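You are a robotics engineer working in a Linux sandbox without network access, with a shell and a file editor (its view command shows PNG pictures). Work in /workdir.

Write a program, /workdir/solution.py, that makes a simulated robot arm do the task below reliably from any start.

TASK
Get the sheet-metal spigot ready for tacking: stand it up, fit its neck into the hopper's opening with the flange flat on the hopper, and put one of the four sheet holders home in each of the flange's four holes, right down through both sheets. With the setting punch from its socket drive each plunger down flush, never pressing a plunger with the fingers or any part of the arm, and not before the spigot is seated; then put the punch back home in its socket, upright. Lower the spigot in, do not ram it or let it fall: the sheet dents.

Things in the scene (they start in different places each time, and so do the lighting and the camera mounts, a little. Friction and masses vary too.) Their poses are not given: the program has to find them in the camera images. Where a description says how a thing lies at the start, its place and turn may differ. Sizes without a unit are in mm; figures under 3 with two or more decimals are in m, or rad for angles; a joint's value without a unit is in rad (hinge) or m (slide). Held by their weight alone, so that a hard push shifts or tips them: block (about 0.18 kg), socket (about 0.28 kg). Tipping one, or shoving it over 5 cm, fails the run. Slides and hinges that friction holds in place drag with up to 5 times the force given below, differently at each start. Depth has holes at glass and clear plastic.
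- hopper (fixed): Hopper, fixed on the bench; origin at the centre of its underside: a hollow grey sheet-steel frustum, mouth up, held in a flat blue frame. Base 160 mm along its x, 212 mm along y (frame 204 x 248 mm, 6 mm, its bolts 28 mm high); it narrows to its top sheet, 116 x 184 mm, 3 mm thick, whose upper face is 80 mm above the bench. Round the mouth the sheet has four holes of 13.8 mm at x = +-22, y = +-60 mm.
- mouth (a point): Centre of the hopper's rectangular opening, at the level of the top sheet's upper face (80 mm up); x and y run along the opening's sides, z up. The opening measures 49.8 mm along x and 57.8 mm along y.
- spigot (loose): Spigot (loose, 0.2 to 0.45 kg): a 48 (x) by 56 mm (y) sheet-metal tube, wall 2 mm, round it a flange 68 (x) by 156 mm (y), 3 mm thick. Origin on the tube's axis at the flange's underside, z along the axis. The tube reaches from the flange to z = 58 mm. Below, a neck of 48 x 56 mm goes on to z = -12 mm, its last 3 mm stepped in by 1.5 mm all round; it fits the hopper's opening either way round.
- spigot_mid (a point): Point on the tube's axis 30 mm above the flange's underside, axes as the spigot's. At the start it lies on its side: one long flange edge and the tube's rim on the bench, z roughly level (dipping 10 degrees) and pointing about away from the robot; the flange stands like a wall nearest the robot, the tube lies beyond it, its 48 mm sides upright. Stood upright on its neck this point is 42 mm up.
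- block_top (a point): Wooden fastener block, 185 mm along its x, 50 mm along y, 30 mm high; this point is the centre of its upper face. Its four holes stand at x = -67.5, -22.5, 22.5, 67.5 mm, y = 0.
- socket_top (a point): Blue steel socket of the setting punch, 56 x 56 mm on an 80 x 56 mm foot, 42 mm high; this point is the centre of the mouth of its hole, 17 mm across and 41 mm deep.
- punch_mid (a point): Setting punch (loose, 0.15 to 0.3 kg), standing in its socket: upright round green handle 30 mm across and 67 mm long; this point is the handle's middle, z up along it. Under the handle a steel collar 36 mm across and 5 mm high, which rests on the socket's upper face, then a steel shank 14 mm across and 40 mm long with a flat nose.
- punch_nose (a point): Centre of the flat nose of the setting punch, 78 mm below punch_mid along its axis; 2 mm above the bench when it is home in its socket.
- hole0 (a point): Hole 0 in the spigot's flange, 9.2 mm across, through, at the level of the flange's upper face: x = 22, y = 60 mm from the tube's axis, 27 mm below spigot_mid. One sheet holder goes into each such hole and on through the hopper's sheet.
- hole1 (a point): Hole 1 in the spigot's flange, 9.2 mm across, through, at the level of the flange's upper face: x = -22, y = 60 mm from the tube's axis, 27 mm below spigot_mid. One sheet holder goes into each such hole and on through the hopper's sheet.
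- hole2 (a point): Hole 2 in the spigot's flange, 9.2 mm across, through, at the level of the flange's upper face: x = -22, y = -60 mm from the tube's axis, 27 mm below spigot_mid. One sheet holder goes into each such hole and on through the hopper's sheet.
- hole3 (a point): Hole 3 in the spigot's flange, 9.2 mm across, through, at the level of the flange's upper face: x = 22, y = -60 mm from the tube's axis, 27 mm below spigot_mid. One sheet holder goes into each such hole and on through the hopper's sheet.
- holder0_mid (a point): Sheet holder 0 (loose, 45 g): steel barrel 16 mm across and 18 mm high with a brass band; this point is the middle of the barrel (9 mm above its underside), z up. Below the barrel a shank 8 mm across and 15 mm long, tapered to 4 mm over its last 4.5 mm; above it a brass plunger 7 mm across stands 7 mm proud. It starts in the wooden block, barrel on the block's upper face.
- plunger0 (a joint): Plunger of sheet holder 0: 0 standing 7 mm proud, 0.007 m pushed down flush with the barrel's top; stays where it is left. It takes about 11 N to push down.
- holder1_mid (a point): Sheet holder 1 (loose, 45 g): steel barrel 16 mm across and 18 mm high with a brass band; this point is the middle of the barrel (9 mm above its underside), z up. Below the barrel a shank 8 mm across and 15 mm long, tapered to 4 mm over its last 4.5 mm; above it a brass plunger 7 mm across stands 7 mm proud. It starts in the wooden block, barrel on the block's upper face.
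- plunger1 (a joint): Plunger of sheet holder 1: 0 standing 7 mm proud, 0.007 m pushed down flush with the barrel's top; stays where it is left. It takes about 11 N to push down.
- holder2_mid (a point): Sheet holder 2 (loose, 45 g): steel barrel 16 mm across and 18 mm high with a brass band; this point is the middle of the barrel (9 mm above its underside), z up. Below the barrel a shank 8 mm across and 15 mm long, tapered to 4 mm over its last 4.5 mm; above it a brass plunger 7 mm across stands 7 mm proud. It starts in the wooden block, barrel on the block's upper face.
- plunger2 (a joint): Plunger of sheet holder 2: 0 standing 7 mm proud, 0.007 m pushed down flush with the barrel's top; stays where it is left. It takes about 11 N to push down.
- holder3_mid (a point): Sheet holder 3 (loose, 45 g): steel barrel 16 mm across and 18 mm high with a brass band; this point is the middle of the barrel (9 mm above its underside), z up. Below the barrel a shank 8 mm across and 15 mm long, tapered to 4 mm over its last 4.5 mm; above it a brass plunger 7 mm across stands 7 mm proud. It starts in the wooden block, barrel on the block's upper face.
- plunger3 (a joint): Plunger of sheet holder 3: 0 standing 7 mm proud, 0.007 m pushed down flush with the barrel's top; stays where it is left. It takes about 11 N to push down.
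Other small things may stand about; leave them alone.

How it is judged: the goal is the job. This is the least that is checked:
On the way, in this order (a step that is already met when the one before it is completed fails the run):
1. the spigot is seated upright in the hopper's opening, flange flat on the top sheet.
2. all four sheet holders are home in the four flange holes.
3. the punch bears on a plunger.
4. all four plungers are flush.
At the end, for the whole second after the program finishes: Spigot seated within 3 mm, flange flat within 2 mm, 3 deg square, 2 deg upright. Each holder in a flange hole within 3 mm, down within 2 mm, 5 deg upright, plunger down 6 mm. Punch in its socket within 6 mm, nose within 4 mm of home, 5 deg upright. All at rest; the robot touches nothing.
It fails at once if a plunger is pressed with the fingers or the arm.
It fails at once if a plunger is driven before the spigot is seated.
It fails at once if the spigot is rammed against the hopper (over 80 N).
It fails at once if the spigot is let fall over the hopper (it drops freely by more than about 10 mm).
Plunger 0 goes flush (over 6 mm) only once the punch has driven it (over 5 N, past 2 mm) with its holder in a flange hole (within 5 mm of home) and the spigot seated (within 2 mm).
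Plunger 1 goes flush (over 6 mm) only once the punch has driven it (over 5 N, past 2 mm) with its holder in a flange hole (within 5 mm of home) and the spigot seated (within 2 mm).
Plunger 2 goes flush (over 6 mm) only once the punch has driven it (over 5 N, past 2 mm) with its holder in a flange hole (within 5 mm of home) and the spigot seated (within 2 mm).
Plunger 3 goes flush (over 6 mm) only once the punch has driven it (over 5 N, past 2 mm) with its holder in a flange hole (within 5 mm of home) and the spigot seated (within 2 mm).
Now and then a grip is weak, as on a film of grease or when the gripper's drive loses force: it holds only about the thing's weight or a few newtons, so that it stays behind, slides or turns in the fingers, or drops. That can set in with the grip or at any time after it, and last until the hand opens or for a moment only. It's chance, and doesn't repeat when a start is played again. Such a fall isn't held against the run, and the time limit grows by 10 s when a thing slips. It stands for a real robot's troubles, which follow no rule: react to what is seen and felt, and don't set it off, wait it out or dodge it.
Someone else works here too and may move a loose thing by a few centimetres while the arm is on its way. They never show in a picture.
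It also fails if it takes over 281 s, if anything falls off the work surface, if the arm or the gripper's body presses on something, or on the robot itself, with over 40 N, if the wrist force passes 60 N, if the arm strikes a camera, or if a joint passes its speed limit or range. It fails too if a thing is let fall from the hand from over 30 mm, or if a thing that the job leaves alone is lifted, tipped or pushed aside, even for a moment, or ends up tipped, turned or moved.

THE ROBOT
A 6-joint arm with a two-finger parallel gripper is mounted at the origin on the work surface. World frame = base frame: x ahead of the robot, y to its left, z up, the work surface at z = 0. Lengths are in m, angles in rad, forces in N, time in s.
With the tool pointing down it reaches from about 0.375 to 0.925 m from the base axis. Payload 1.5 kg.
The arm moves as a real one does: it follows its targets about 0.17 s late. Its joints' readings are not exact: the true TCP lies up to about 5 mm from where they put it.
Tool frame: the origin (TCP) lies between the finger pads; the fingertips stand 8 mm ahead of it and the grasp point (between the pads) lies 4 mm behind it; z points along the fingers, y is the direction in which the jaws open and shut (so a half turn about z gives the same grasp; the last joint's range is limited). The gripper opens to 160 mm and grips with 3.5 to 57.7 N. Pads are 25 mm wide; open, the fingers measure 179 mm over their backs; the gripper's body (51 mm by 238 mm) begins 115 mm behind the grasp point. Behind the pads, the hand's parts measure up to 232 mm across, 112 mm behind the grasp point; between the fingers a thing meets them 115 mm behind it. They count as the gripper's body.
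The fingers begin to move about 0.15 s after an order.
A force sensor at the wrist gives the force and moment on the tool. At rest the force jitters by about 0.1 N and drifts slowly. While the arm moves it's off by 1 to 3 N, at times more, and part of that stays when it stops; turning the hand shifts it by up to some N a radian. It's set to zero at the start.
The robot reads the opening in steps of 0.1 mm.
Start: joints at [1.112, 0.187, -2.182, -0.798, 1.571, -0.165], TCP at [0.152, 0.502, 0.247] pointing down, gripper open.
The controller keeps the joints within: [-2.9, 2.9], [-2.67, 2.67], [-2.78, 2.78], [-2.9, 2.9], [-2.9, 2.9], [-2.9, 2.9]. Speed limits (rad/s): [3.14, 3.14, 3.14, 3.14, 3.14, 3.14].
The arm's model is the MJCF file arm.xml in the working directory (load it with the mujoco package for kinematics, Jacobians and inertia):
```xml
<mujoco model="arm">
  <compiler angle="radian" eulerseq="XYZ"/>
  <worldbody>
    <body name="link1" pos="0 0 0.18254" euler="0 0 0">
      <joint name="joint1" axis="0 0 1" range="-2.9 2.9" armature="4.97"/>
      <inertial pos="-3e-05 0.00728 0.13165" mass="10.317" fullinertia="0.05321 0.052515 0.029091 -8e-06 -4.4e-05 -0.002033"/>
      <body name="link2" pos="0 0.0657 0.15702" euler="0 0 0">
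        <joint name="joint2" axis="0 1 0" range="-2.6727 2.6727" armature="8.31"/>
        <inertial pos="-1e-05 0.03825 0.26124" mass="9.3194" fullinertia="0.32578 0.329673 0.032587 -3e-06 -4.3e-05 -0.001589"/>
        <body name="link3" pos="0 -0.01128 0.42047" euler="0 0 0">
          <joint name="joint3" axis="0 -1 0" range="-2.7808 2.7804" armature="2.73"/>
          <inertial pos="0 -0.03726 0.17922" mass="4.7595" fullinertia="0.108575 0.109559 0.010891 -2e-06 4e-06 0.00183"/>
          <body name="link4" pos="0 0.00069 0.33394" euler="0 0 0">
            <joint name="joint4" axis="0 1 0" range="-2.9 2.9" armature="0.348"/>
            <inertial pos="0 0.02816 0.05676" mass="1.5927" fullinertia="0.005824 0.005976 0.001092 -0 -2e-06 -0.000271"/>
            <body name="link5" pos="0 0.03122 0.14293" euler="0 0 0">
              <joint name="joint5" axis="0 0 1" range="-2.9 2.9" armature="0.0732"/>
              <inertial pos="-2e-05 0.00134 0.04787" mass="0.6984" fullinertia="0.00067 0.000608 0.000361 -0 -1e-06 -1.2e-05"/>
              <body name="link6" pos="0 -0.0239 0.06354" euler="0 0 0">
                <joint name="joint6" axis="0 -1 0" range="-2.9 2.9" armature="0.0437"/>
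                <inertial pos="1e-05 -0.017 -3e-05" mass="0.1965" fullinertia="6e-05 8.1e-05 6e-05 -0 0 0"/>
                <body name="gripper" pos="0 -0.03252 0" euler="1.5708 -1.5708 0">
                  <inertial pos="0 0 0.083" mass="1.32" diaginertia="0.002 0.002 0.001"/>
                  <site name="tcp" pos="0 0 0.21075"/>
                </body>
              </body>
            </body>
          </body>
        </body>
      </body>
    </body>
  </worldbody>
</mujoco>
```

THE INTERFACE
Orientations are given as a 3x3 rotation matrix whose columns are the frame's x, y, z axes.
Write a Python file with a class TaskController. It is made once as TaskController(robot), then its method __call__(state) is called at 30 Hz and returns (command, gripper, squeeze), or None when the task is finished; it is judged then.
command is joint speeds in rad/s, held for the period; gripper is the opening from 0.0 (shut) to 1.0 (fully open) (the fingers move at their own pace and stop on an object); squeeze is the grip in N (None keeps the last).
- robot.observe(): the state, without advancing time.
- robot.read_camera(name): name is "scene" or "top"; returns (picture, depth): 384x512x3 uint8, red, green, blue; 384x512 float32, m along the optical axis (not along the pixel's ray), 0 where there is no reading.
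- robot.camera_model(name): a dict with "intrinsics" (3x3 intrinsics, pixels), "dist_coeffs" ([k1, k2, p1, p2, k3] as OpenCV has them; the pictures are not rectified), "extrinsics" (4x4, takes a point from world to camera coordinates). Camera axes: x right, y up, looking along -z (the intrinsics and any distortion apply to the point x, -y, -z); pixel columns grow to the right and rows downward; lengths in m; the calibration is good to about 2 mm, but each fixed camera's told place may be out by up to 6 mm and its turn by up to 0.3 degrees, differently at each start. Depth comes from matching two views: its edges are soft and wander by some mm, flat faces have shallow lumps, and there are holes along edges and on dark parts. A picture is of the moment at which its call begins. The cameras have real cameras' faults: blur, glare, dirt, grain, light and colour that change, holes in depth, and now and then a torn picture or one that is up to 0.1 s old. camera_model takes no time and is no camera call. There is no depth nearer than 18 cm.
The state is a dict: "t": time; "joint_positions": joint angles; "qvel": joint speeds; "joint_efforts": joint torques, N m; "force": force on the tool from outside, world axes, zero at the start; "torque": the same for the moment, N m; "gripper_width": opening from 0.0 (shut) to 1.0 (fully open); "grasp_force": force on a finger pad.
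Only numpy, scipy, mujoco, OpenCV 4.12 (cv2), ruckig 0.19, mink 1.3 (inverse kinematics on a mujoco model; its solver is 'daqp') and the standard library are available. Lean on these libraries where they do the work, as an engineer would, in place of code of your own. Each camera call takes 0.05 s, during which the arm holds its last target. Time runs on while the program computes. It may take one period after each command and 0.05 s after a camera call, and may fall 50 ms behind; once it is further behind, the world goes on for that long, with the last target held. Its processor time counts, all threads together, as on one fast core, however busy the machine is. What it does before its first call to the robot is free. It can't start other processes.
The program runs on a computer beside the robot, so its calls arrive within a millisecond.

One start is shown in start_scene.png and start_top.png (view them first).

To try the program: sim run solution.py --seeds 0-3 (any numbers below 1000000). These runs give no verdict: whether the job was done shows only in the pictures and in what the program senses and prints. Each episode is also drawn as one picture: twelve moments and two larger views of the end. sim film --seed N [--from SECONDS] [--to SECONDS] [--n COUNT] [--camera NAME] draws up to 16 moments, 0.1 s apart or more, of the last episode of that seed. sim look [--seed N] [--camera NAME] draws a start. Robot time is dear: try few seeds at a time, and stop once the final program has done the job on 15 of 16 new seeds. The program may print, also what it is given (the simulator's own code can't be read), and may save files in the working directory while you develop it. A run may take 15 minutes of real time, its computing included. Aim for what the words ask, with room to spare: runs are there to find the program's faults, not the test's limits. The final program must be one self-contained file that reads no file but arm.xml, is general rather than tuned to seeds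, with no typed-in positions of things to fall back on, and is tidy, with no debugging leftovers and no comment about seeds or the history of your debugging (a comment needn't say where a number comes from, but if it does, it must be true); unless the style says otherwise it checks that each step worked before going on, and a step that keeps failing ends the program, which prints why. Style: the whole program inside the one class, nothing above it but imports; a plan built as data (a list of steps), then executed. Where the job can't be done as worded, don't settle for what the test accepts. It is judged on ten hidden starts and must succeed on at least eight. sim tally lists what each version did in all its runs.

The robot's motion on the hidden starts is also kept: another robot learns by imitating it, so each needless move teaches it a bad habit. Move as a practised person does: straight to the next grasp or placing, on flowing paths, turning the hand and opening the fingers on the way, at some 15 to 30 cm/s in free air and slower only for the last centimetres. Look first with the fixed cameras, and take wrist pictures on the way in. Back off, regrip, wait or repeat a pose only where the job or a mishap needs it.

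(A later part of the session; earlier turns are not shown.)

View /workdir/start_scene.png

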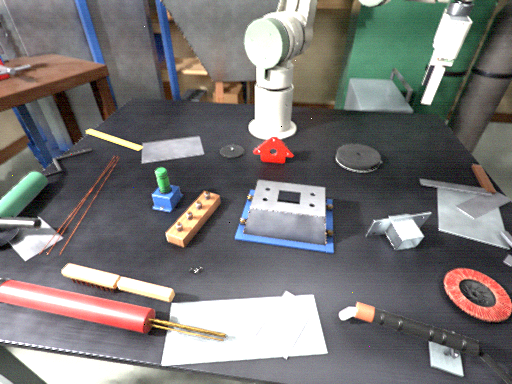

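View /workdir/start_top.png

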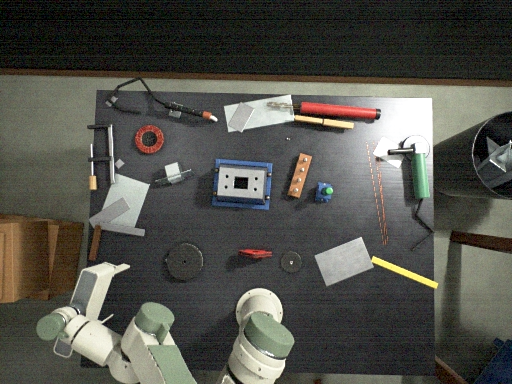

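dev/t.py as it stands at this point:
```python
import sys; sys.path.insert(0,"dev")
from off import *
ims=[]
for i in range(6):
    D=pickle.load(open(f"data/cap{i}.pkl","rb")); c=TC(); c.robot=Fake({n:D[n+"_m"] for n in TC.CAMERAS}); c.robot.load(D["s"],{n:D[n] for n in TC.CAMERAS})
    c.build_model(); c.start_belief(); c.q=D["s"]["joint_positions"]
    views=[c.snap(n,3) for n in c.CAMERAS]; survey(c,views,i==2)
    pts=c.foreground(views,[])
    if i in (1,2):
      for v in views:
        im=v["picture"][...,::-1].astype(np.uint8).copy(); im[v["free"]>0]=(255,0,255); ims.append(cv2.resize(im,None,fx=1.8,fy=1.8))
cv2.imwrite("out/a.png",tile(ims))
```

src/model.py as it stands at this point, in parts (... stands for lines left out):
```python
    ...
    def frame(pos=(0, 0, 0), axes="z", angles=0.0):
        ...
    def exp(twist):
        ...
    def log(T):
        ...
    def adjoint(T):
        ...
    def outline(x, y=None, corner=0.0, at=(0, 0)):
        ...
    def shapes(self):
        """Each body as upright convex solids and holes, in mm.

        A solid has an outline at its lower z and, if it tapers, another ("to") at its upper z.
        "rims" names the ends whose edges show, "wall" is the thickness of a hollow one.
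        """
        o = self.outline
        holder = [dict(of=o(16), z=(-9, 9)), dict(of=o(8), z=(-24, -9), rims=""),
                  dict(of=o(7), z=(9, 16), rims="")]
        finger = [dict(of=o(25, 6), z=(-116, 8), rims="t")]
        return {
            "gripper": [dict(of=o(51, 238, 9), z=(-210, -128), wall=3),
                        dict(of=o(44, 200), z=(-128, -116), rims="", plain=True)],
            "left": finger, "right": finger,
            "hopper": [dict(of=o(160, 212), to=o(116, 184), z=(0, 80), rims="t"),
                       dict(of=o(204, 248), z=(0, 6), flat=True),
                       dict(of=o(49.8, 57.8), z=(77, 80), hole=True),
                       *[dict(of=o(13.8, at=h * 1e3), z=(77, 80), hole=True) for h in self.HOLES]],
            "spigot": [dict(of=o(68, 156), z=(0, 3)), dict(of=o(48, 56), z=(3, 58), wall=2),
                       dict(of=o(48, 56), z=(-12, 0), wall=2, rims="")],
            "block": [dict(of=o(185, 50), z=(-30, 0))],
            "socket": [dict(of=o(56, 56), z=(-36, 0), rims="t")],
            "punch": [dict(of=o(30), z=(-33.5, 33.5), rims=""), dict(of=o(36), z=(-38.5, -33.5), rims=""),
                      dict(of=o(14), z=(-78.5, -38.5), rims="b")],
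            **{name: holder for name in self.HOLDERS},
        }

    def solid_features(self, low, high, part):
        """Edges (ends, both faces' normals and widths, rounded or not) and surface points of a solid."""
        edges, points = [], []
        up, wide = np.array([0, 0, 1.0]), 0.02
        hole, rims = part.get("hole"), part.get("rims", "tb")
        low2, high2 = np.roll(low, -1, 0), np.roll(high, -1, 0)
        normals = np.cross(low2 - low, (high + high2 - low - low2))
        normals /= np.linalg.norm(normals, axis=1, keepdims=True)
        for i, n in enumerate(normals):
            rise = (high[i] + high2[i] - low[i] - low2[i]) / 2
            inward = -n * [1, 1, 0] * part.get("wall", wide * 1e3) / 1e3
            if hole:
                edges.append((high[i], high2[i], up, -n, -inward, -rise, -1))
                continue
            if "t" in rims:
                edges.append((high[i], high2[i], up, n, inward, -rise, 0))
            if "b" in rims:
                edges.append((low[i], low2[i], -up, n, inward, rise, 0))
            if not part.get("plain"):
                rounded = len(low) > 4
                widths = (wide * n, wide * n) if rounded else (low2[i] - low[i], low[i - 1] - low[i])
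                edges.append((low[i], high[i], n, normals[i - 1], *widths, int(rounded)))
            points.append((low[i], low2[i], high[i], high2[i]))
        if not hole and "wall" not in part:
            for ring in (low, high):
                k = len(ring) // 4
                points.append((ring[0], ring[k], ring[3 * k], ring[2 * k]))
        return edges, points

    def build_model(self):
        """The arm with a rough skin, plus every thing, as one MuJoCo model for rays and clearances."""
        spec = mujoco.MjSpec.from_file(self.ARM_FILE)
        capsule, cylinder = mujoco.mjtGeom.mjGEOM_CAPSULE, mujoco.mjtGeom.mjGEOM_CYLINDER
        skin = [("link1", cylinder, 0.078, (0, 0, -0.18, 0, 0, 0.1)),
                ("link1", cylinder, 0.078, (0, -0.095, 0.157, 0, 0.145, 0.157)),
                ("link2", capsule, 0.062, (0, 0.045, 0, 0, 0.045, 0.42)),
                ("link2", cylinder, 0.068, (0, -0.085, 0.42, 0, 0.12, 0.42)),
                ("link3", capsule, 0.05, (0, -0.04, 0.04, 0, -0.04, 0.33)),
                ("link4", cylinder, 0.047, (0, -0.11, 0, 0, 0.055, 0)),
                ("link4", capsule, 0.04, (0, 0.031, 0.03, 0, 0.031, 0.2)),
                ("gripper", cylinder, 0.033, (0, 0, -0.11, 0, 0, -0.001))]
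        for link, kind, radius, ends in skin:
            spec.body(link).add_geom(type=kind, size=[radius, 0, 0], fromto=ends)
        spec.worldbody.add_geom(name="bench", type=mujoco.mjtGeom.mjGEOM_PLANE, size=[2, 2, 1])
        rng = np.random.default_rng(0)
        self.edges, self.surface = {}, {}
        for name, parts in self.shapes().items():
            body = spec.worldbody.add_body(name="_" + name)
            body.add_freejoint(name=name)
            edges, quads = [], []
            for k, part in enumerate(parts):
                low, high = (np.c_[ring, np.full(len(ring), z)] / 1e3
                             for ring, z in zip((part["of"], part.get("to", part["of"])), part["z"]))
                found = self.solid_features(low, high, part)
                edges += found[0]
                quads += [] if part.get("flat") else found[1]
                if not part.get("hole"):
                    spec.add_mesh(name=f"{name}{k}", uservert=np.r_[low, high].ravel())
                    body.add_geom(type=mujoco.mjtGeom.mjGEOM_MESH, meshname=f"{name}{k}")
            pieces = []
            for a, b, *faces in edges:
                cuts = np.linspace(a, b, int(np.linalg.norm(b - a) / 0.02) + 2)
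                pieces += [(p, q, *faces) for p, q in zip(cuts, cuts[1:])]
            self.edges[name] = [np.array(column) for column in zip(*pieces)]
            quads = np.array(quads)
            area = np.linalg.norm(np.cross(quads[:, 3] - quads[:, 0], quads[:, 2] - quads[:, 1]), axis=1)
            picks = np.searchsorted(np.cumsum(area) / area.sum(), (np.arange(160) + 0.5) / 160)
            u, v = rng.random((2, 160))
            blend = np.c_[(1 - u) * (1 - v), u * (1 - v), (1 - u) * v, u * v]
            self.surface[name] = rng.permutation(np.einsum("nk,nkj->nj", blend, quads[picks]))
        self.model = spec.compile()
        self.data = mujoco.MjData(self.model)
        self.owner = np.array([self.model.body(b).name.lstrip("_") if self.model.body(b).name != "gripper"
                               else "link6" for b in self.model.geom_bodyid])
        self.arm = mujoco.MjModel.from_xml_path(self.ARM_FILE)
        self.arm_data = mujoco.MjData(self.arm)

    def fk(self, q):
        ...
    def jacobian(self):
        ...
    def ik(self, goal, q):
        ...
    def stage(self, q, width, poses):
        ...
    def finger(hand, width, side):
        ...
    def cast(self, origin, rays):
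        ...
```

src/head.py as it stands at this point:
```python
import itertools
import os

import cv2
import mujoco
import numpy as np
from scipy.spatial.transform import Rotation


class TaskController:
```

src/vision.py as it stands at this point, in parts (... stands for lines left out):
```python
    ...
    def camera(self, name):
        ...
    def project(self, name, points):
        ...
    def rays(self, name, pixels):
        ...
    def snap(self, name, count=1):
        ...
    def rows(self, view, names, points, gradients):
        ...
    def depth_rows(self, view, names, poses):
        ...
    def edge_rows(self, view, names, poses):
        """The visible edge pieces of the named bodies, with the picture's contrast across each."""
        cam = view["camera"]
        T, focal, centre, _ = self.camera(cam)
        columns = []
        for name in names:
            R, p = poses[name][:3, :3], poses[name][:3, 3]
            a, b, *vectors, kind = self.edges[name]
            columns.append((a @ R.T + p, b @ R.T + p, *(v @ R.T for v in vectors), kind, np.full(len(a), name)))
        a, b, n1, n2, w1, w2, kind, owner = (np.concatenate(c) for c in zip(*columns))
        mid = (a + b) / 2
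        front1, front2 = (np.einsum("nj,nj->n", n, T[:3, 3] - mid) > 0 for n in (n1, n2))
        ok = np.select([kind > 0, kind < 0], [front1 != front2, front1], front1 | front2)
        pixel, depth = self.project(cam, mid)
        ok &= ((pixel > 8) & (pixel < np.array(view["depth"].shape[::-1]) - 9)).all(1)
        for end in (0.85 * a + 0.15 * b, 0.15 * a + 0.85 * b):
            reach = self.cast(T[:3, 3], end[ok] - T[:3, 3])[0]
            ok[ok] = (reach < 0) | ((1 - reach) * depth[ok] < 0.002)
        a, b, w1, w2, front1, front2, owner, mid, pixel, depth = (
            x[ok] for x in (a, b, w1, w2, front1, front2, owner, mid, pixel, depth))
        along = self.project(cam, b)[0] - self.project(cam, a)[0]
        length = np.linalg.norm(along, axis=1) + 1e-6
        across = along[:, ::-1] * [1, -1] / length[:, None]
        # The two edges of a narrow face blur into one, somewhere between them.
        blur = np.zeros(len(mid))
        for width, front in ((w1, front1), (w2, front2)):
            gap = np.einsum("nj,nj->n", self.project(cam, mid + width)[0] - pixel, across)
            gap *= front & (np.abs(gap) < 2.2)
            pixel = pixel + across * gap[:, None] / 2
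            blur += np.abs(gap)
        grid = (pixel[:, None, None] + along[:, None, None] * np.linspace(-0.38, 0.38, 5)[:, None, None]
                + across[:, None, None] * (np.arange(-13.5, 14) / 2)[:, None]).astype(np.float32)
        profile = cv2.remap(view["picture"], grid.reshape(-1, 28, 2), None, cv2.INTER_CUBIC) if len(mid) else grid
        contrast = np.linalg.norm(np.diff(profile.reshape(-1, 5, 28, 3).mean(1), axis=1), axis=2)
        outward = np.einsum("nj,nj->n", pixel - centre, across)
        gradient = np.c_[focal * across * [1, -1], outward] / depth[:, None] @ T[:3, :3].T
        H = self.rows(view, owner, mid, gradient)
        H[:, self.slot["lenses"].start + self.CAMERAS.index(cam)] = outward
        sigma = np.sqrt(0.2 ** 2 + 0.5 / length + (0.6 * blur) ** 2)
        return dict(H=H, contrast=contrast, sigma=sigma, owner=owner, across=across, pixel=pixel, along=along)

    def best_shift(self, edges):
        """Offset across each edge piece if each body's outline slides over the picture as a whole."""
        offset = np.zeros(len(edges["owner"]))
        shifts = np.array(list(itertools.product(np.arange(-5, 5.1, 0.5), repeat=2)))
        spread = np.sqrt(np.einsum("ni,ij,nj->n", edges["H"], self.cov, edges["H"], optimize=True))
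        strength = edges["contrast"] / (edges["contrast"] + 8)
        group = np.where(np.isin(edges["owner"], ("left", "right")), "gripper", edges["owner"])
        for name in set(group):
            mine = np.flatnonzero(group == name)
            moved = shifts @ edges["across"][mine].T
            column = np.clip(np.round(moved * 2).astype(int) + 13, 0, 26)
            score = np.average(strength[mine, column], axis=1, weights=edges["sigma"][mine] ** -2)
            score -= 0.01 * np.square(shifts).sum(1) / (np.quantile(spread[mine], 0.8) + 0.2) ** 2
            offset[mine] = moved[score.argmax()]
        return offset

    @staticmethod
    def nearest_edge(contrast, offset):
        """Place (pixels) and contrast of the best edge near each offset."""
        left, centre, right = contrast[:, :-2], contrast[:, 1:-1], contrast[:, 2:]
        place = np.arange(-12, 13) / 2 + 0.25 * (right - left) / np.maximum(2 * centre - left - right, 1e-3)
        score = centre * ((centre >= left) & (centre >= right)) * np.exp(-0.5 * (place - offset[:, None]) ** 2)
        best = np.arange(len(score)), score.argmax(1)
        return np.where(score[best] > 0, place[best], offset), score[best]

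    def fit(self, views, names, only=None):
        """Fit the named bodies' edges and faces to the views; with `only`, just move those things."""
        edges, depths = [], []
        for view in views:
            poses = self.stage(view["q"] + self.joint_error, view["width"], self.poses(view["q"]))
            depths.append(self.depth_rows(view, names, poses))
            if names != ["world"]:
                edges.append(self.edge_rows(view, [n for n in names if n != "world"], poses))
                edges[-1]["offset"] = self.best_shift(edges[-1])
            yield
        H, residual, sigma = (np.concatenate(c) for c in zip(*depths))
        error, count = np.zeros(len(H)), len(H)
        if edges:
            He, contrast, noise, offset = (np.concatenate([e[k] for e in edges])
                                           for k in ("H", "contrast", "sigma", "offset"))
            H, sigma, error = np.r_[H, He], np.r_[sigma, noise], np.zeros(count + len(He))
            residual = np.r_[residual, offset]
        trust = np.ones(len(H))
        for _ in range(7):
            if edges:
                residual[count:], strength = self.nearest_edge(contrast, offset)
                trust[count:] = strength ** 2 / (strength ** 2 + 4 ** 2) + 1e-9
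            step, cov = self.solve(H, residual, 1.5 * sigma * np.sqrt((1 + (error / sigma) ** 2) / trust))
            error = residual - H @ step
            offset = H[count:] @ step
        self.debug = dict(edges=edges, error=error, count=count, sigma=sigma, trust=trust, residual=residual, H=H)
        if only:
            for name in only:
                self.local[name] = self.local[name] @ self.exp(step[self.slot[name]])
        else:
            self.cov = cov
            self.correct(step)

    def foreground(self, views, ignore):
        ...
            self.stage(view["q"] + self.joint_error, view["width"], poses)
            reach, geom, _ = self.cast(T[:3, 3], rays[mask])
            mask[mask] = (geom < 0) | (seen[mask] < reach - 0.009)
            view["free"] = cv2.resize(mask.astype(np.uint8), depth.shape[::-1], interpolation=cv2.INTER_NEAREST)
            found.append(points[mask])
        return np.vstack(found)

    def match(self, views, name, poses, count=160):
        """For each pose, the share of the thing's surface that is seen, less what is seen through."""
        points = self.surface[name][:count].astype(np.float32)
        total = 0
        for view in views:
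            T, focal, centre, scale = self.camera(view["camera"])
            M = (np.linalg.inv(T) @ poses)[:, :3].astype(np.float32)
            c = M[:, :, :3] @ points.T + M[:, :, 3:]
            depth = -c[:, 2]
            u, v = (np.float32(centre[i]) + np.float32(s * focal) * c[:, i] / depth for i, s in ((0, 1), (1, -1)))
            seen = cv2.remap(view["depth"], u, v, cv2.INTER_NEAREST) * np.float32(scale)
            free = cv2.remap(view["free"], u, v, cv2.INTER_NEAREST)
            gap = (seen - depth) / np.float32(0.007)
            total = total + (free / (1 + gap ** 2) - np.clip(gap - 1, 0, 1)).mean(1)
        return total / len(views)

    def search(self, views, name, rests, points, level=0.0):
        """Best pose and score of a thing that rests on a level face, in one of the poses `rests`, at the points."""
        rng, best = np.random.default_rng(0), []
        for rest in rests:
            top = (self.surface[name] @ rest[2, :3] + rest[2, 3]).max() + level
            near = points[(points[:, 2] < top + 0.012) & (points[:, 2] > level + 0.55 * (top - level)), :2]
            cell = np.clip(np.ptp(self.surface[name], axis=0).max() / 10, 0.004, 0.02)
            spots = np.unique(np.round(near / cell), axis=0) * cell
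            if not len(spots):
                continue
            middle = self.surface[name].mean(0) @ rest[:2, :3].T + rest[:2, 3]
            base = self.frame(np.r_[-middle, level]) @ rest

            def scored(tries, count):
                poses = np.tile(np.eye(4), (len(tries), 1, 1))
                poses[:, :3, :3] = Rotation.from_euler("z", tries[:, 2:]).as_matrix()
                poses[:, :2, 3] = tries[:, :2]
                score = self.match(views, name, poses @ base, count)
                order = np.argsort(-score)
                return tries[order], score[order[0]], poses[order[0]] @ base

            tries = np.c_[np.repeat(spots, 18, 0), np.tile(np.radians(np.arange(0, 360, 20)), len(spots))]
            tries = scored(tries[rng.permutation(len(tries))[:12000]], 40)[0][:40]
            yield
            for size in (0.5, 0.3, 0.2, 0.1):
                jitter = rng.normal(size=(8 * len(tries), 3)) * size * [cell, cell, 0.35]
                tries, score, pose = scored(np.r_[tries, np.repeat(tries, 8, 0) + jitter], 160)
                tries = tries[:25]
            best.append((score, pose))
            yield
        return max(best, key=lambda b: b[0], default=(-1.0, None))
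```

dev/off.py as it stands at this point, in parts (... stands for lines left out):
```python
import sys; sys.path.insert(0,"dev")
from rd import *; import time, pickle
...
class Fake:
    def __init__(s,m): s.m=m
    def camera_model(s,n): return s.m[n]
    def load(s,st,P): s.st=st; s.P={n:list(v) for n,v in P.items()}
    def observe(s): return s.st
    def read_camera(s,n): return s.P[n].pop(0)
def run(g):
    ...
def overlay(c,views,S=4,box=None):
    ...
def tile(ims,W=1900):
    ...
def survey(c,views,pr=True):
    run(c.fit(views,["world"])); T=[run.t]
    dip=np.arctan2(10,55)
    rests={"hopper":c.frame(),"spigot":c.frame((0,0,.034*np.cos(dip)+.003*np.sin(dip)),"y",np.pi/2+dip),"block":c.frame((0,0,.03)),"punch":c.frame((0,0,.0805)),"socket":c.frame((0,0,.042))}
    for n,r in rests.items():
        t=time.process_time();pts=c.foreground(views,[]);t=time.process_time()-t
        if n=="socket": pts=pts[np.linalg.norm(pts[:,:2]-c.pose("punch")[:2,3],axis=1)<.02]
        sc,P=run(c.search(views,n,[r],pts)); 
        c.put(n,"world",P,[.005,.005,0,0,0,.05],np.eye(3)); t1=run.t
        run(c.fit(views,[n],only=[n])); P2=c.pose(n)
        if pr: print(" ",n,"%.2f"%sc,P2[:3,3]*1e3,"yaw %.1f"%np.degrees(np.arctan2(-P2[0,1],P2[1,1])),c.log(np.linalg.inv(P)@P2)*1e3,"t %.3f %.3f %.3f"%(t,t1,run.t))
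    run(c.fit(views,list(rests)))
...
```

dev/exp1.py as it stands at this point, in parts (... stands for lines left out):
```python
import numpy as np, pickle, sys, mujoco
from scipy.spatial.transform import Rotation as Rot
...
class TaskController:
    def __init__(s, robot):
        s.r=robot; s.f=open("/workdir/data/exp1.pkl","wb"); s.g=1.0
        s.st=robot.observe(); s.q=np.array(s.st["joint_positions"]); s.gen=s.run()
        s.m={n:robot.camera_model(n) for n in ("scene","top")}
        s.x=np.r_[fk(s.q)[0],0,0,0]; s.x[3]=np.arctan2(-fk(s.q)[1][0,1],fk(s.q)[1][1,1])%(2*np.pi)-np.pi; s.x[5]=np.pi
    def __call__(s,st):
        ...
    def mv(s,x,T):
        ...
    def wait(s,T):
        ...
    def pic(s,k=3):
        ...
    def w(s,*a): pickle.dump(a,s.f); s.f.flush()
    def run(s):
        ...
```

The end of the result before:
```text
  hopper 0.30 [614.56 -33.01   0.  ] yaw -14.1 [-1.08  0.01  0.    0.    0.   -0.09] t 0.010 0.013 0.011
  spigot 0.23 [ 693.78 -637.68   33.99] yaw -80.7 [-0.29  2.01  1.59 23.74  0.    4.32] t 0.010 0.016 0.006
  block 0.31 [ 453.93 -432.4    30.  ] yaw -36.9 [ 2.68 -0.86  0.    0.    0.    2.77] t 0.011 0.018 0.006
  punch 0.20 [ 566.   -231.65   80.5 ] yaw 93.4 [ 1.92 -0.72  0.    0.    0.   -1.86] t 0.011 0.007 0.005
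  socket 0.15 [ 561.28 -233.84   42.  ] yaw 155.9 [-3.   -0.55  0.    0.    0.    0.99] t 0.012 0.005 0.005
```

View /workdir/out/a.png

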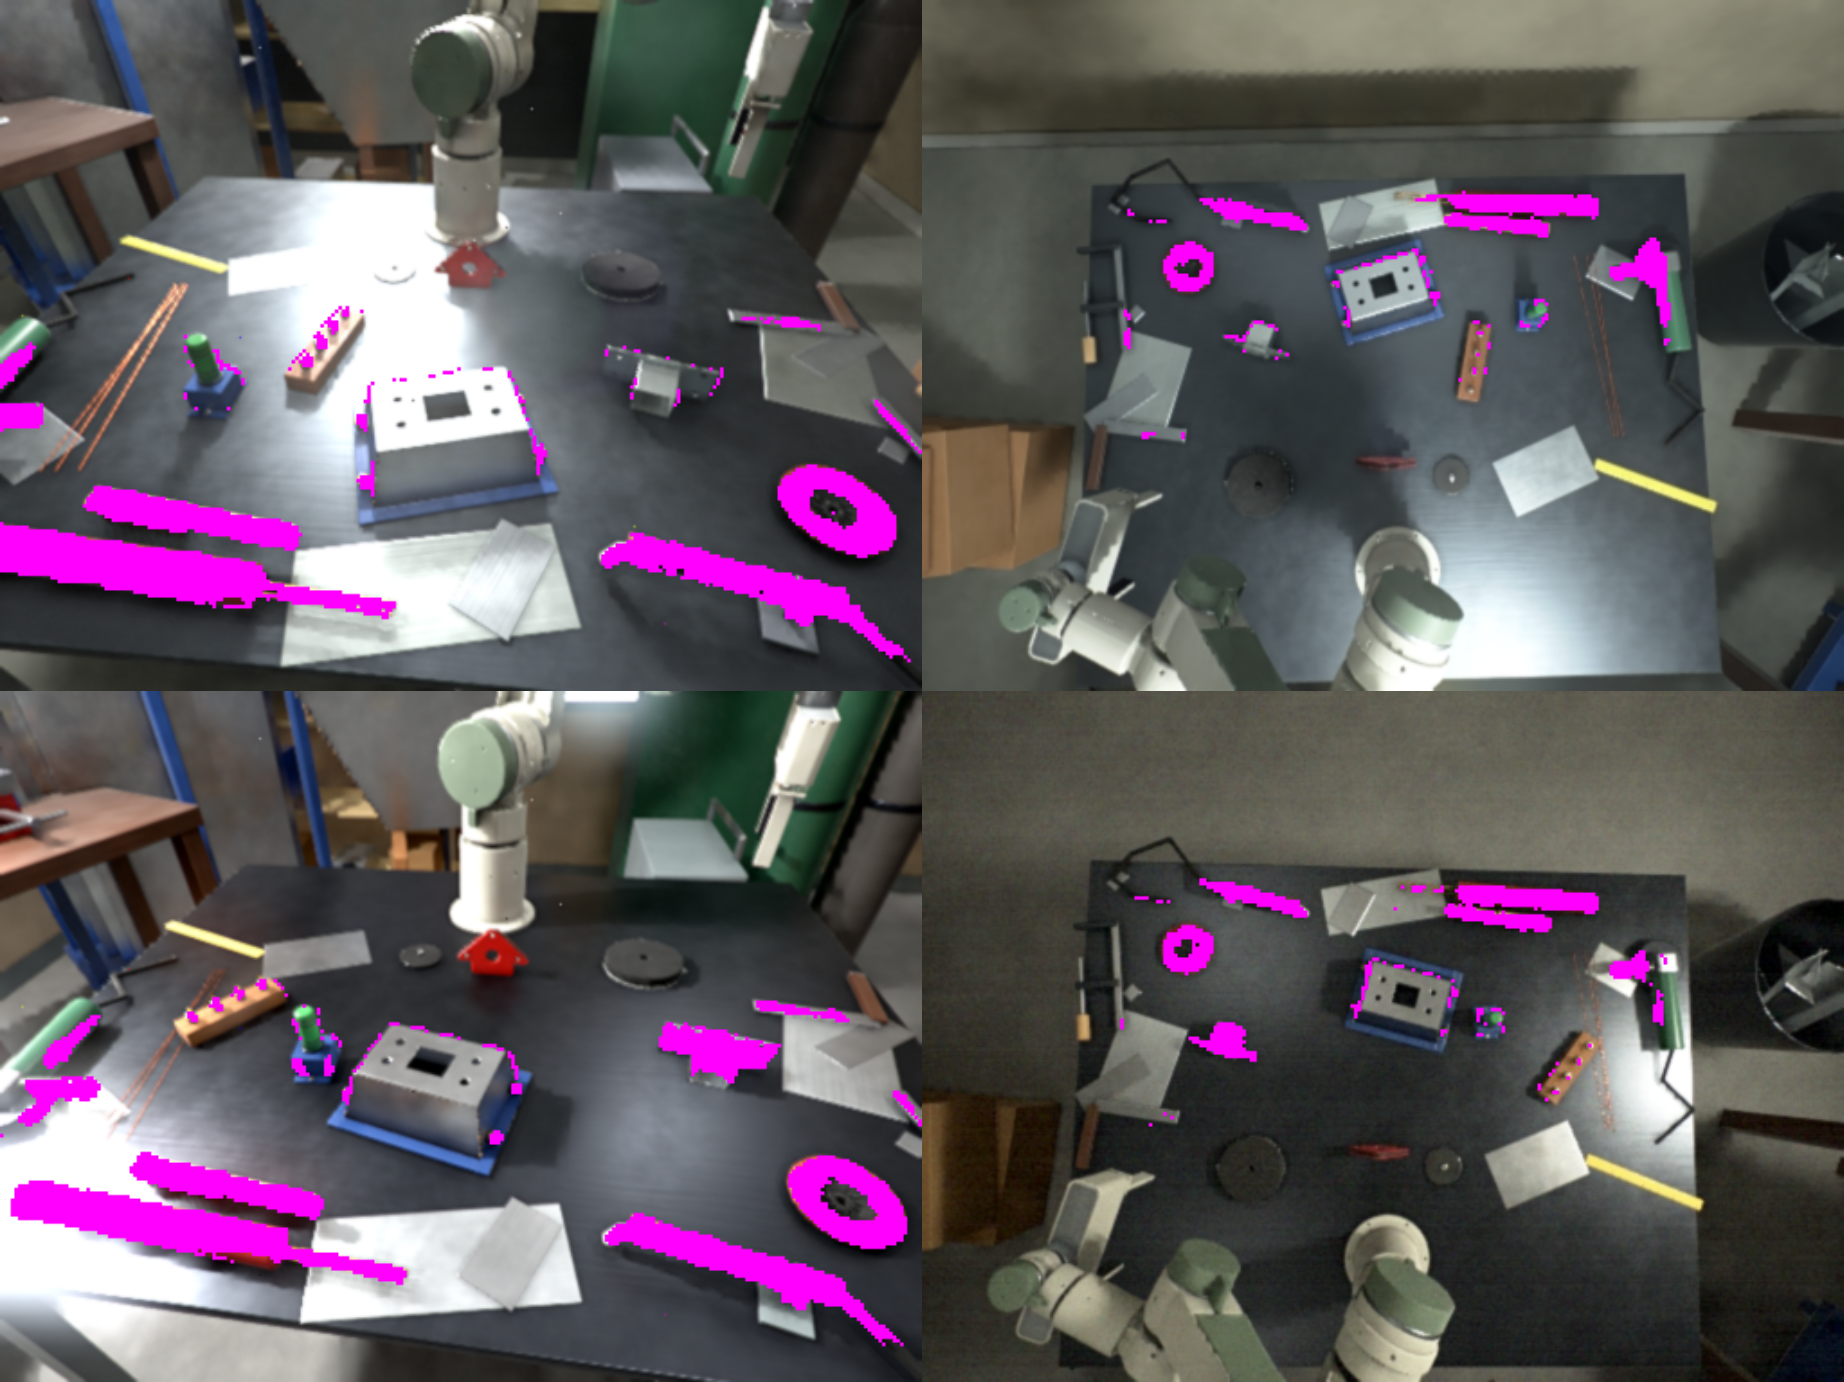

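```bash
cd /workdir && python - <<'E'
s=open("src/model.py").read()
s=s.replace("self.edges, self.surface = {}, {}","self.edges, self.surface, self.normals, self.halo = {}, {}, {}, {}")
a=s.index("            quads = np.array(quads)"); b=s.index("        self.model = spec.compile()")
s=s[:a]+'''            quads = np.array(quads)
            normals = np.cross(quads[:, 3] - quads[:, 0], quads[:, 2] - quads[:, 1])
            area = np.linalg.norm(normals, axis=1)
            picks = rng.permutation(np.searchsorted(np.cumsum(area) / area.sum(), (np.arange(600) + 0.5) / 600))
            u, v = rng.random((2, len(picks)))
            points = np.einsum("kn,nkj->nj", [(1 - u) * (1 - v), u * (1 - v), (1 - u) * v, u * v], quads[picks])
            normals = (normals / area[:, None])[picks]
            halo = points + 0.016 * normals
            self.surface[name], self.normals[name] = points[:240], normals[:240]
            self.halo[name] = halo[cKDTree(points).query(halo)[0] > 0.014][:120]
'''+s[b:]
s=s.replace('''            for ring in (low, high):
                k = len(ring) // 4
                points.append((ring[0], ring[k], ring[3 * k], ring[2 * k]))''','''            k = len(low) // 4
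            points += [low[[0, 3 * k, k, 2 * k]], high[[0, k, 3 * k, 2 * k]]]''')
s=s.replace('''"socket": [dict(of=o(56, 56), z=(-36, 0), rims="t")],''','''"socket": [dict(of=o(56, 56), z=(-37, 0), rims="t"), dict(of=o(80, 56), z=(-42, -37), flat=True),
                       dict(of=o(17), z=(-41, 0), hole=True)],''')
s=s.replace('''[dict(of=o(30), z=(-33.5, 33.5), rims=""),''','''[dict(of=o(30), z=(-33.5, 32.5), rims="t"),''')
open("src/model.py","w").write(s)
s=open("src/head.py").read().replace("from scipy.spatial.t","from scipy.spatial import cKDTree\nfrom scipy.spatial.t");open("src/head.py","w").write(s)
s=open("src/vision.py").read()
a=s.index("    def match("); b=s.index("    def search(")
s=s[:a]+'''    def match(self, views, name, poses, count=240):
        """Score of each pose: surface that is seen counts for it; surface seen through, or matter around it, against."""
        points = np.r_[self.surface[name][:count], self.halo[name][:count // 2]].astype(np.float32)
        normals = self.normals[name][:count].astype(np.float32)
        total = 0
        for view in views:
            T, focal, centre, scale = self.camera(view["camera"])
            M = (np.linalg.inv(T) @ poses)[:, :3].astype(np.float32)
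            c = M[:, :, :3] @ points.T + M[:, :, 3:]
            depth = -c[:, 2]
            u, v = (np.float32(centre[i]) + np.float32(s * focal) * c[:, i] / depth for i, s in ((0, 1), (1, -1)))
            seen = cv2.remap(view["depth"], u, v, cv2.INTER_NEAREST) * np.float32(scale)
            gap = (seen - depth) / np.float32(0.006)
            hit = cv2.remap(view["free"], u, v, cv2.INTER_NEAREST) / (1 + gap ** 2)
            facing = np.einsum("kji,kj->ki", M[:, :, :3], M[:, :, 3]) @ normals.T < 0
            through = np.clip(gap[:, :count] / 2 - 0.7, 0, 0.6)
            total = total + (hit[:, :count] * facing - through).mean(1) - 0.7 * hit[:, count:].mean(1)
        return total / len(views)

'''+s[b:]
a=s.index("            tries = np.c_[np.repeat(spots"); b=s.index("            best.append((score")
s=s[:a]+'''            tries = np.c_[np.repeat(spots, 18, 0), np.tile(np.radians(np.arange(0, 360, 20)), len(spots))]
            tries = scored(tries[rng.permutation(len(tries))[:9000]], 60)[0][:120]
            yield
            for size, keep in ((0.5, 40), (0.3, 20), (0.2, 10), (0.1, 1)):
                jitter = rng.normal(size=(8 * len(tries), 3)) * size * [cell, cell, 0.35]
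                tries, score, pose = scored(np.r_[tries, np.repeat(tries, 8, 0) + jitter], 240)
                tries = tries[:keep]
'''+s[b:]
s=s.replace('''        contrast = np.linalg.norm(np.diff(profile.reshape(-1, 5, 28, 3).mean(1), axis=1), axis=2)
''','''        profile = profile.reshape(-1, 5, 28, 3).mean(1)
        contrast = np.linalg.norm(np.diff(profile, axis=1), axis=2)
        # Burnt-out white spreads over its neighbour: +1 where it lies before the edge, -1 where after.
        white = np.pad(np.clip((profile.mean(2) - 215) / 30, 0, 1), ((0, 0), (3, 3)), "edge")
        glare = white[:, :27] - white[:, 7:]
''')
s=s.replace("return dict(H=H, contrast=contrast,","return dict(H=H, contrast=contrast, glare=glare,")
s=s.replace('''            offset[mine] = moved[score.argmax()]
        return offset''','''            offset[mine], scores[name] = moved[score.argmax()], score.max()
        return offset, scores''').replace('''        offset = np.zeros(len(edges["owner"]))
''','''        offset, scores = np.zeros(len(edges["owner"])), {}
''').replace("= self.best_shift(edges[-1])","= self.best_shift(edges[-1])[0]")
s=s.replace('''    def nearest_edge(contrast, offset):
        """Place (pixels) and contrast of the best edge near each offset."""''','''    def nearest_edge(contrast, glare, offset):
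        """Place (pixels), contrast and glare of the best edge near each offset."""''')
s=s.replace('''        score = centre * (''','''        place -= 0.45 * glare[:, 1:-1]
        score = centre * (''').replace("offset), score[best]","offset), score[best], glare[:, 1:-1][best]")
s=s.replace('''            He, contrast, noise, offset = (np.concatenate([e[k] for e in edges])
                                           for k in ("H", "contrast", "sigma", "offset"))''','''            He, contrast, glare, noise, offset = (np.concatenate([e[k] for e in edges])
                                                  for k in ("H", "contrast", "glare", "sigma", "offset"))''')
s=s.replace('''strength = self.nearest_edge(contrast, offset)
                trust[count:] = strength ** 2 / (strength ** 2 + 4 ** 2) + 1e-9''','''strength, burnt = self.nearest_edge(contrast, glare, offset)
                trust[count:] = strength ** 2 / (strength ** 2 + 4 ** 2) / (1 + burnt ** 2) + 1e-9''')
s+='''    def sharpest(self, views, name, poses):
        """Of several poses of a thing, the one whose outline the pictures show best."""
        totals = np.zeros(len(poses))
        for view in views:
            known = self.poses(view["q"])
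            for i, pose in enumerate(poses):
                staged = self.stage(view["q"] + self.joint_error, view["width"], {**known, name: pose})
                totals[i] += self.best_shift(self.edge_rows(view, [name], staged))[1].get(name, 0)
            yield
        return poses[totals.argmax()]

'''
open("src/vision.py","w").write(s)
s=open("dev/off.py").read()
s=s.replace('''        if n=="socket": pts=pts[np.linalg.norm(pts[:,:2]-c.pose("punch")[:2,3],axis=1)<.02]
        sc,P=run(c.search(views,n,[r],pts)); ''','''        if n=="socket":
            p=c.pose("punch")[:3,3]*[1,1,0]; c.put(n,"world",c.frame(p)@r,[.003,.003,0,0,0,.05])
            P=run(c.sharpest(views,n,[c.frame(p,"z",a)@r for a in np.radians(np.arange(0,180,10))])); sc=0
        else: sc,P=run(c.search(views,n,[r],pts))''').replace("[.005,.005,0,0,0,.05]","[.005,.005,0,0,0,.05+.1*(n=='socket')]")
s=s.replace('''    run(c.fit(views,list(rests)))''','''    c.put("punch","socket",c.frame((0,0,.0385)),[.0005,.0005,0,0,0,0])
    for i,h in enumerate(c.HOLDERS): c.put(h,"block",c.frame((-.0675+.045*i,0,.009)),[.0003,.0003,0,0,0,0])
    run(c.fit(views,list(rests)))''')
open("dev/off.py","w").write(s)
E
OMP_NUM_THREADS=1 python dev/off.py
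cat > dev/t.py <<'E'
import sys; sys.path.insert(0,"dev")
from off import *
L=[r for r in read("data/exp1.pkl") if r[0]=="pic"]; ims=[]
c=TC(); c.robot=Fake(L[0][3]); c.build_model(); c.start_belief()
for i,(_,st,P,m) in enumerate(L):
    c.robot.load(st,P); c.q=st["joint_positions"]; views=[c.snap(n,3 if i==0 else 1) for n in c.CAMERAS]
    if i==0: survey(c,views,False)
    def off(): return (c.pose("gripper")[:3,3]-c.fk(c.q)[:3,3]-c.pose("hopper")[:3,3]+[.564,.067,0])*1e3
    a=off(); c.loosen("joints",[.0005]*6)
    run(c.fit(views,["gripper","left","right"])); d=c.debug;k=d["count"]
    print(i,c.fk(c.q)[:3,3]*1e3,a,off(),c.joint_error*1e3,"depth",k,np.median(d["error"][:k])*1e3,np.median(abs(d["error"][k:])),run.t)
    ims+=overlay(c,views)
cv2.imwrite("out/b.png",tile(ims[:2]+ims[4:6]+ims[8:]))
E
OMP_NUM_THREADS=1 python dev/t.py
```

View /workdir/out/b.png

```text
0
  hopper 0.26 [563.72  68.39   0.  ] yaw -16.9 [ 0.29 -0.12  0.    0.    0.   -1.61] t 0.011 0.036 0.012
  spigot 0.14 [427.59 346.52  33.99] yaw 5.7 [ 0.23 -1.15 -1.26 -1.97  0.   -0.36] t 0.010 0.038 0.008
  block 0.26 [ 437.9  -389.27   30.  ] yaw 148.4 [ -1.13  -0.23   0.     0.     0.   -16.33] t 0.011 0.050 0.007
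  punch 0.09 [ 504.64 -123.83   80.5 ] yaw -5.7 [ 0.85 -0.11  0.    0.    0.   -1.56] t 0.011 0.024 0.007
  socket 0.00 [ 504.55 -124.     42.  ] yaw 167.2 [  0.05   0.18   0.     0.     0.   -48.94] t 0.011 0.055 0.006
0.021373711000000073 77 630 depth 1.1048569507433776 edge 0.21044759340217306 [ 0.24 -0.55  2.42  2.3   0.    0.  ] [array([ 0.71, -4.76, -0.3 , -3.6 ,  2.48, -3.54]), array([ 1.06, -2.13, -1.79, -0.58, -1.01,  0.19])]
1
  hopper 0.22 [659.64  20.37   0.  ] yaw -164.5 [-0.46  1.21  0.    0.    0.   -9.94] t 0.010 0.042 0.013
  spigot 0.15 [522.7  323.73  33.99] yaw -17.0 [ 0.17 -1.65 -0.91 -7.46 -0.   -1.36] t 0.013 0.044 0.008
  block 0.23 [ 481.76 -192.47   30.  ] yaw 168.6 [ 0.33 -1.56  0.    0.    0.    7.53] t 0.012 0.044 0.007
  punch 0.19 [ 596.98 -330.95   80.5 ] yaw -80.1 [-0.64 -1.52  0.    0.    0.    2.68] t 0.012 0.026 0.007
  socket 0.00 [ 596.05 -329.73   42.  ] yaw 0.3 [-0.93  1.23  0.    0.    0.    4.64] t 0.012 0.056 0.006
0.02187687199999999 93 633 depth 1.0368530243497653 edge 0.2695925425138176 [-0.3  -0.61 -0.28  0.01  0.    0.  ] [array([ 2.2 ,  2.89, -0.18,  2.26,  0.63, -3.21]), array([ 2.27,  2.73,  1.57,  0.83, -4.72,  0.88])]
2
  hopper 0.26 [614.27 -33.08   0.  ] yaw -14.1 [-0.89  0.16  0.    0.    0.    9.73] t 0.010 0.046 0.012
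  spigot 0.13 [484.85 392.4   33.99] yaw -13.0 [ 0.04 -2.75 -0.2   4.46 -0.    0.81] t 0.011 0.046 0.008
  block 0.23 [ 454.9  -433.88   30.  ] yaw 143.0 [ 1.02 -0.23  0.   -0.    0.   15.57] t 0.011 0.044 0.007
  punch 0.14 [ 562.82 -235.15   80.5 ] yaw -168.3 [ 0.46  0.07  0.    0.    0.   -8.92] t 0.011 0.023 0.006
  socket 0.00 [ 563.3  -235.04   42.  ] yaw 3.7 [ 0.48  0.11 -0.    0.    0.   64.85] t 0.011 0.053 0.006
0.021302566999999994 82 642 depth 1.3875623507838062 edge 0.2486339993764105 [ 0.1   0.69  0.3  -2.15  0.    0.  ] [array([-1.23,  0.27,  4.44,  1.45,  3.95, -3.17]), array([-0.43, -1.74,  0.61, -3.23, -0.52, -0.94])]
3
  hopper 0.27 [459.98  57.56   0.  ] yaw 3.0 [ 0.16  1.15  0.    0.    0.   12.14] t 0.010 0.038 0.012
  spigot 0.16 [465.26 333.19  33.99] yaw 2.9 [-0.05 -0.78  0.27  5.   -0.    0.91] t 0.011 0.043 0.008
  block 0.23 [ 505.72 -276.09   30.  ] yaw 22.3 [ 0.5   0.05  0.    0.    0.   -6.29] t 0.011 0.048 0.007
  punch 0.11 [ 442.78 -153.54   80.5 ] yaw -64.0 [0.72 1.51 0.   0.   0.   0.04] t 0.011 0.023 0.006
  socket 0.00 [ 443.13 -152.85   42.  ] yaw 17.1 [  0.57   0.53   0.     0.     0.   -51.36] t 0.011 0.057 0.006
0.021113236000000146 76 612 depth 1.1460916044750524 edge 0.239452391895895 [ 0.07  0.22  0.2  -0.26  0.    0.  ] [array([-1.8 , -0.4 , -0.07,  1.61, -2.14,  0.57]), array([-1.19,  0.36, -1.06, -0.14,  2.76,  1.72])]
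4
  hopper 0.26 [693.39  90.38   0.  ] yaw -14.4 [-0.2   0.28  0.    0.    0.   -3.55] t 0.012 0.034 0.013
  spigot 0.16 [518.82 221.47  33.99] yaw -24.0 [ -0.22  -0.93   1.22 -14.79   0.    -2.69] t 0.011 0.038 0.008
  block 0.21 [ 506.83 -306.03   30.  ] yaw -21.8 [-0.85 -0.33  0.    0.    0.    5.  ] t 0.011 0.045 0.007
  punch 0.16 [ 607.89 -235.62   80.5 ] yaw -86.2 [-0.26  0.28  0.    0.    0.    0.6 ] t 0.011 0.021 0.006
  socket 0.00 [ 608.44 -235.02   42.  ] yaw -3.6 [  0.55   0.59   0.     0.     0.   -62.78] t 0.011 0.055 0.006
0.021865926000000258 99 650 depth 1.017990729102732 edge 0.22771837189151534 [ 2.07 -1.33  0.35  0.68  0.    0.  ] [array([-1.25, -1.25, -1.12, -1.22, -1.29, -2.56]), array([-0.34,  0.59,  3.17, -0.12,  0.39,  2.97])]
5
  hopper 0.23 [706.13 -16.19   0.  ] yaw -7.5 [ -0.14   0.81   0.     0.     0.   -12.88] t 0.010 0.038 0.012
  spigot 0.15 [496.66 233.97  33.99] yaw -35.8 [ -0.23  -0.57   1.28 -11.29  -0.    -2.05] t 0.011 0.048 0.008
  block 0.25 [ 457.71 -446.44   30.  ] yaw 4.3 [  1.52   0.22   0.     0.    -0.   -33.59] t 0.011 0.041 0.007
  punch 0.11 [ 611.14 -239.1    80.5 ] yaw -81.6 [ 1.73 -0.17  0.    0.    0.    1.34] t 0.010 0.021 0.006
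  socket 0.00 [ 610.49 -239.52   42.  ] yaw 12.9 [-0.71 -0.3   0.    0.    0.   51.42] t 0.012 0.055 0.006
0.02232889800000004 103 642 depth 0.9940408550899895 edge 0.22857832751230509 [ 1.45 -0.57  1.2  -0.41  0.    0.  ] [array([-0.71,  1.03, -1.6 , -1.94, -3.1 , -0.6 ]), array([-0.06,  2.58,  2.22, -1.09, -0.18,  3.  ])]
0 [151.54 501.48 245.39] [ 0.07 -1.47  0.  ] [ 1.93 -3.13 -1.44] [-2.9   1.46 -1.22  0.75 -0.97  2.28] depth 13 -0.6849985527836189 0.4372485299455475 0.00986967400000005
1 [726.04 271.73 159.  ] [ 0.51 -4.33 -1.85] [ 0.43 -4.26 -3.74] [-2.19  4.01 -0.94  1.03 -1.59  2.13] depth 84 0.10824821828001006 0.5276378632212883 0.010683222000000048
2 [726.17 271.47 159.02] [ 0.43 -4.26 -3.74] [ 0.5  -4.69 -3.76] [-2.36  3.78 -1.09  1.64 -2.48  1.73] depth 86 0.145850533120757 0.6093663075213793 0.010354167999999997
3 [727.52 271.85  30.84] [-0.02 -4.82 -3.7 ] [ 0.03 -4.92 -3.51] [-2.26  3.33 -1.47  1.6  -3.27  1.1 ] depth 65 0.09201255072335027 0.6160442651163741 0.01014208900000002
4 [727.66 271.89  11.67] [-0.04 -4.94 -3.5 ] [ 0.09 -5.1  -3.27] [-2.46  2.91 -1.73  1.58 -3.46  1.03] depth 59 -0.007242115577985533 0.48524410328007533 0.010544953000000024
5 [604.32  -0.91 176.97] [ 0.09 -4.   -2.74] [-0.6  -3.52 -3.18] [-2.77  3.45 -2.98  1.1  -2.84  0.67] depth 73 0.37241263346657705 0.4460535440802976 0.011450322000000068
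6 [606.78  -0.98 157.52] [-1.38 -3.52 -3.45] [-1.55 -3.54 -3.28] [-3.07  2.81 -3.32  1.48 -2.63  0.25] depth 69 0.6291713094318976 0.6107996216045584 0.009997327
7 [606.85  -0.97 157.54] [-1.55 -3.54 -3.28] [-1.64 -3.87 -3.32] [-3.43  2.76 -3.54  1.39 -3.18  0.05] depth 13 0.39904399098191523 0.696898672552064 0.00925236000000007
```

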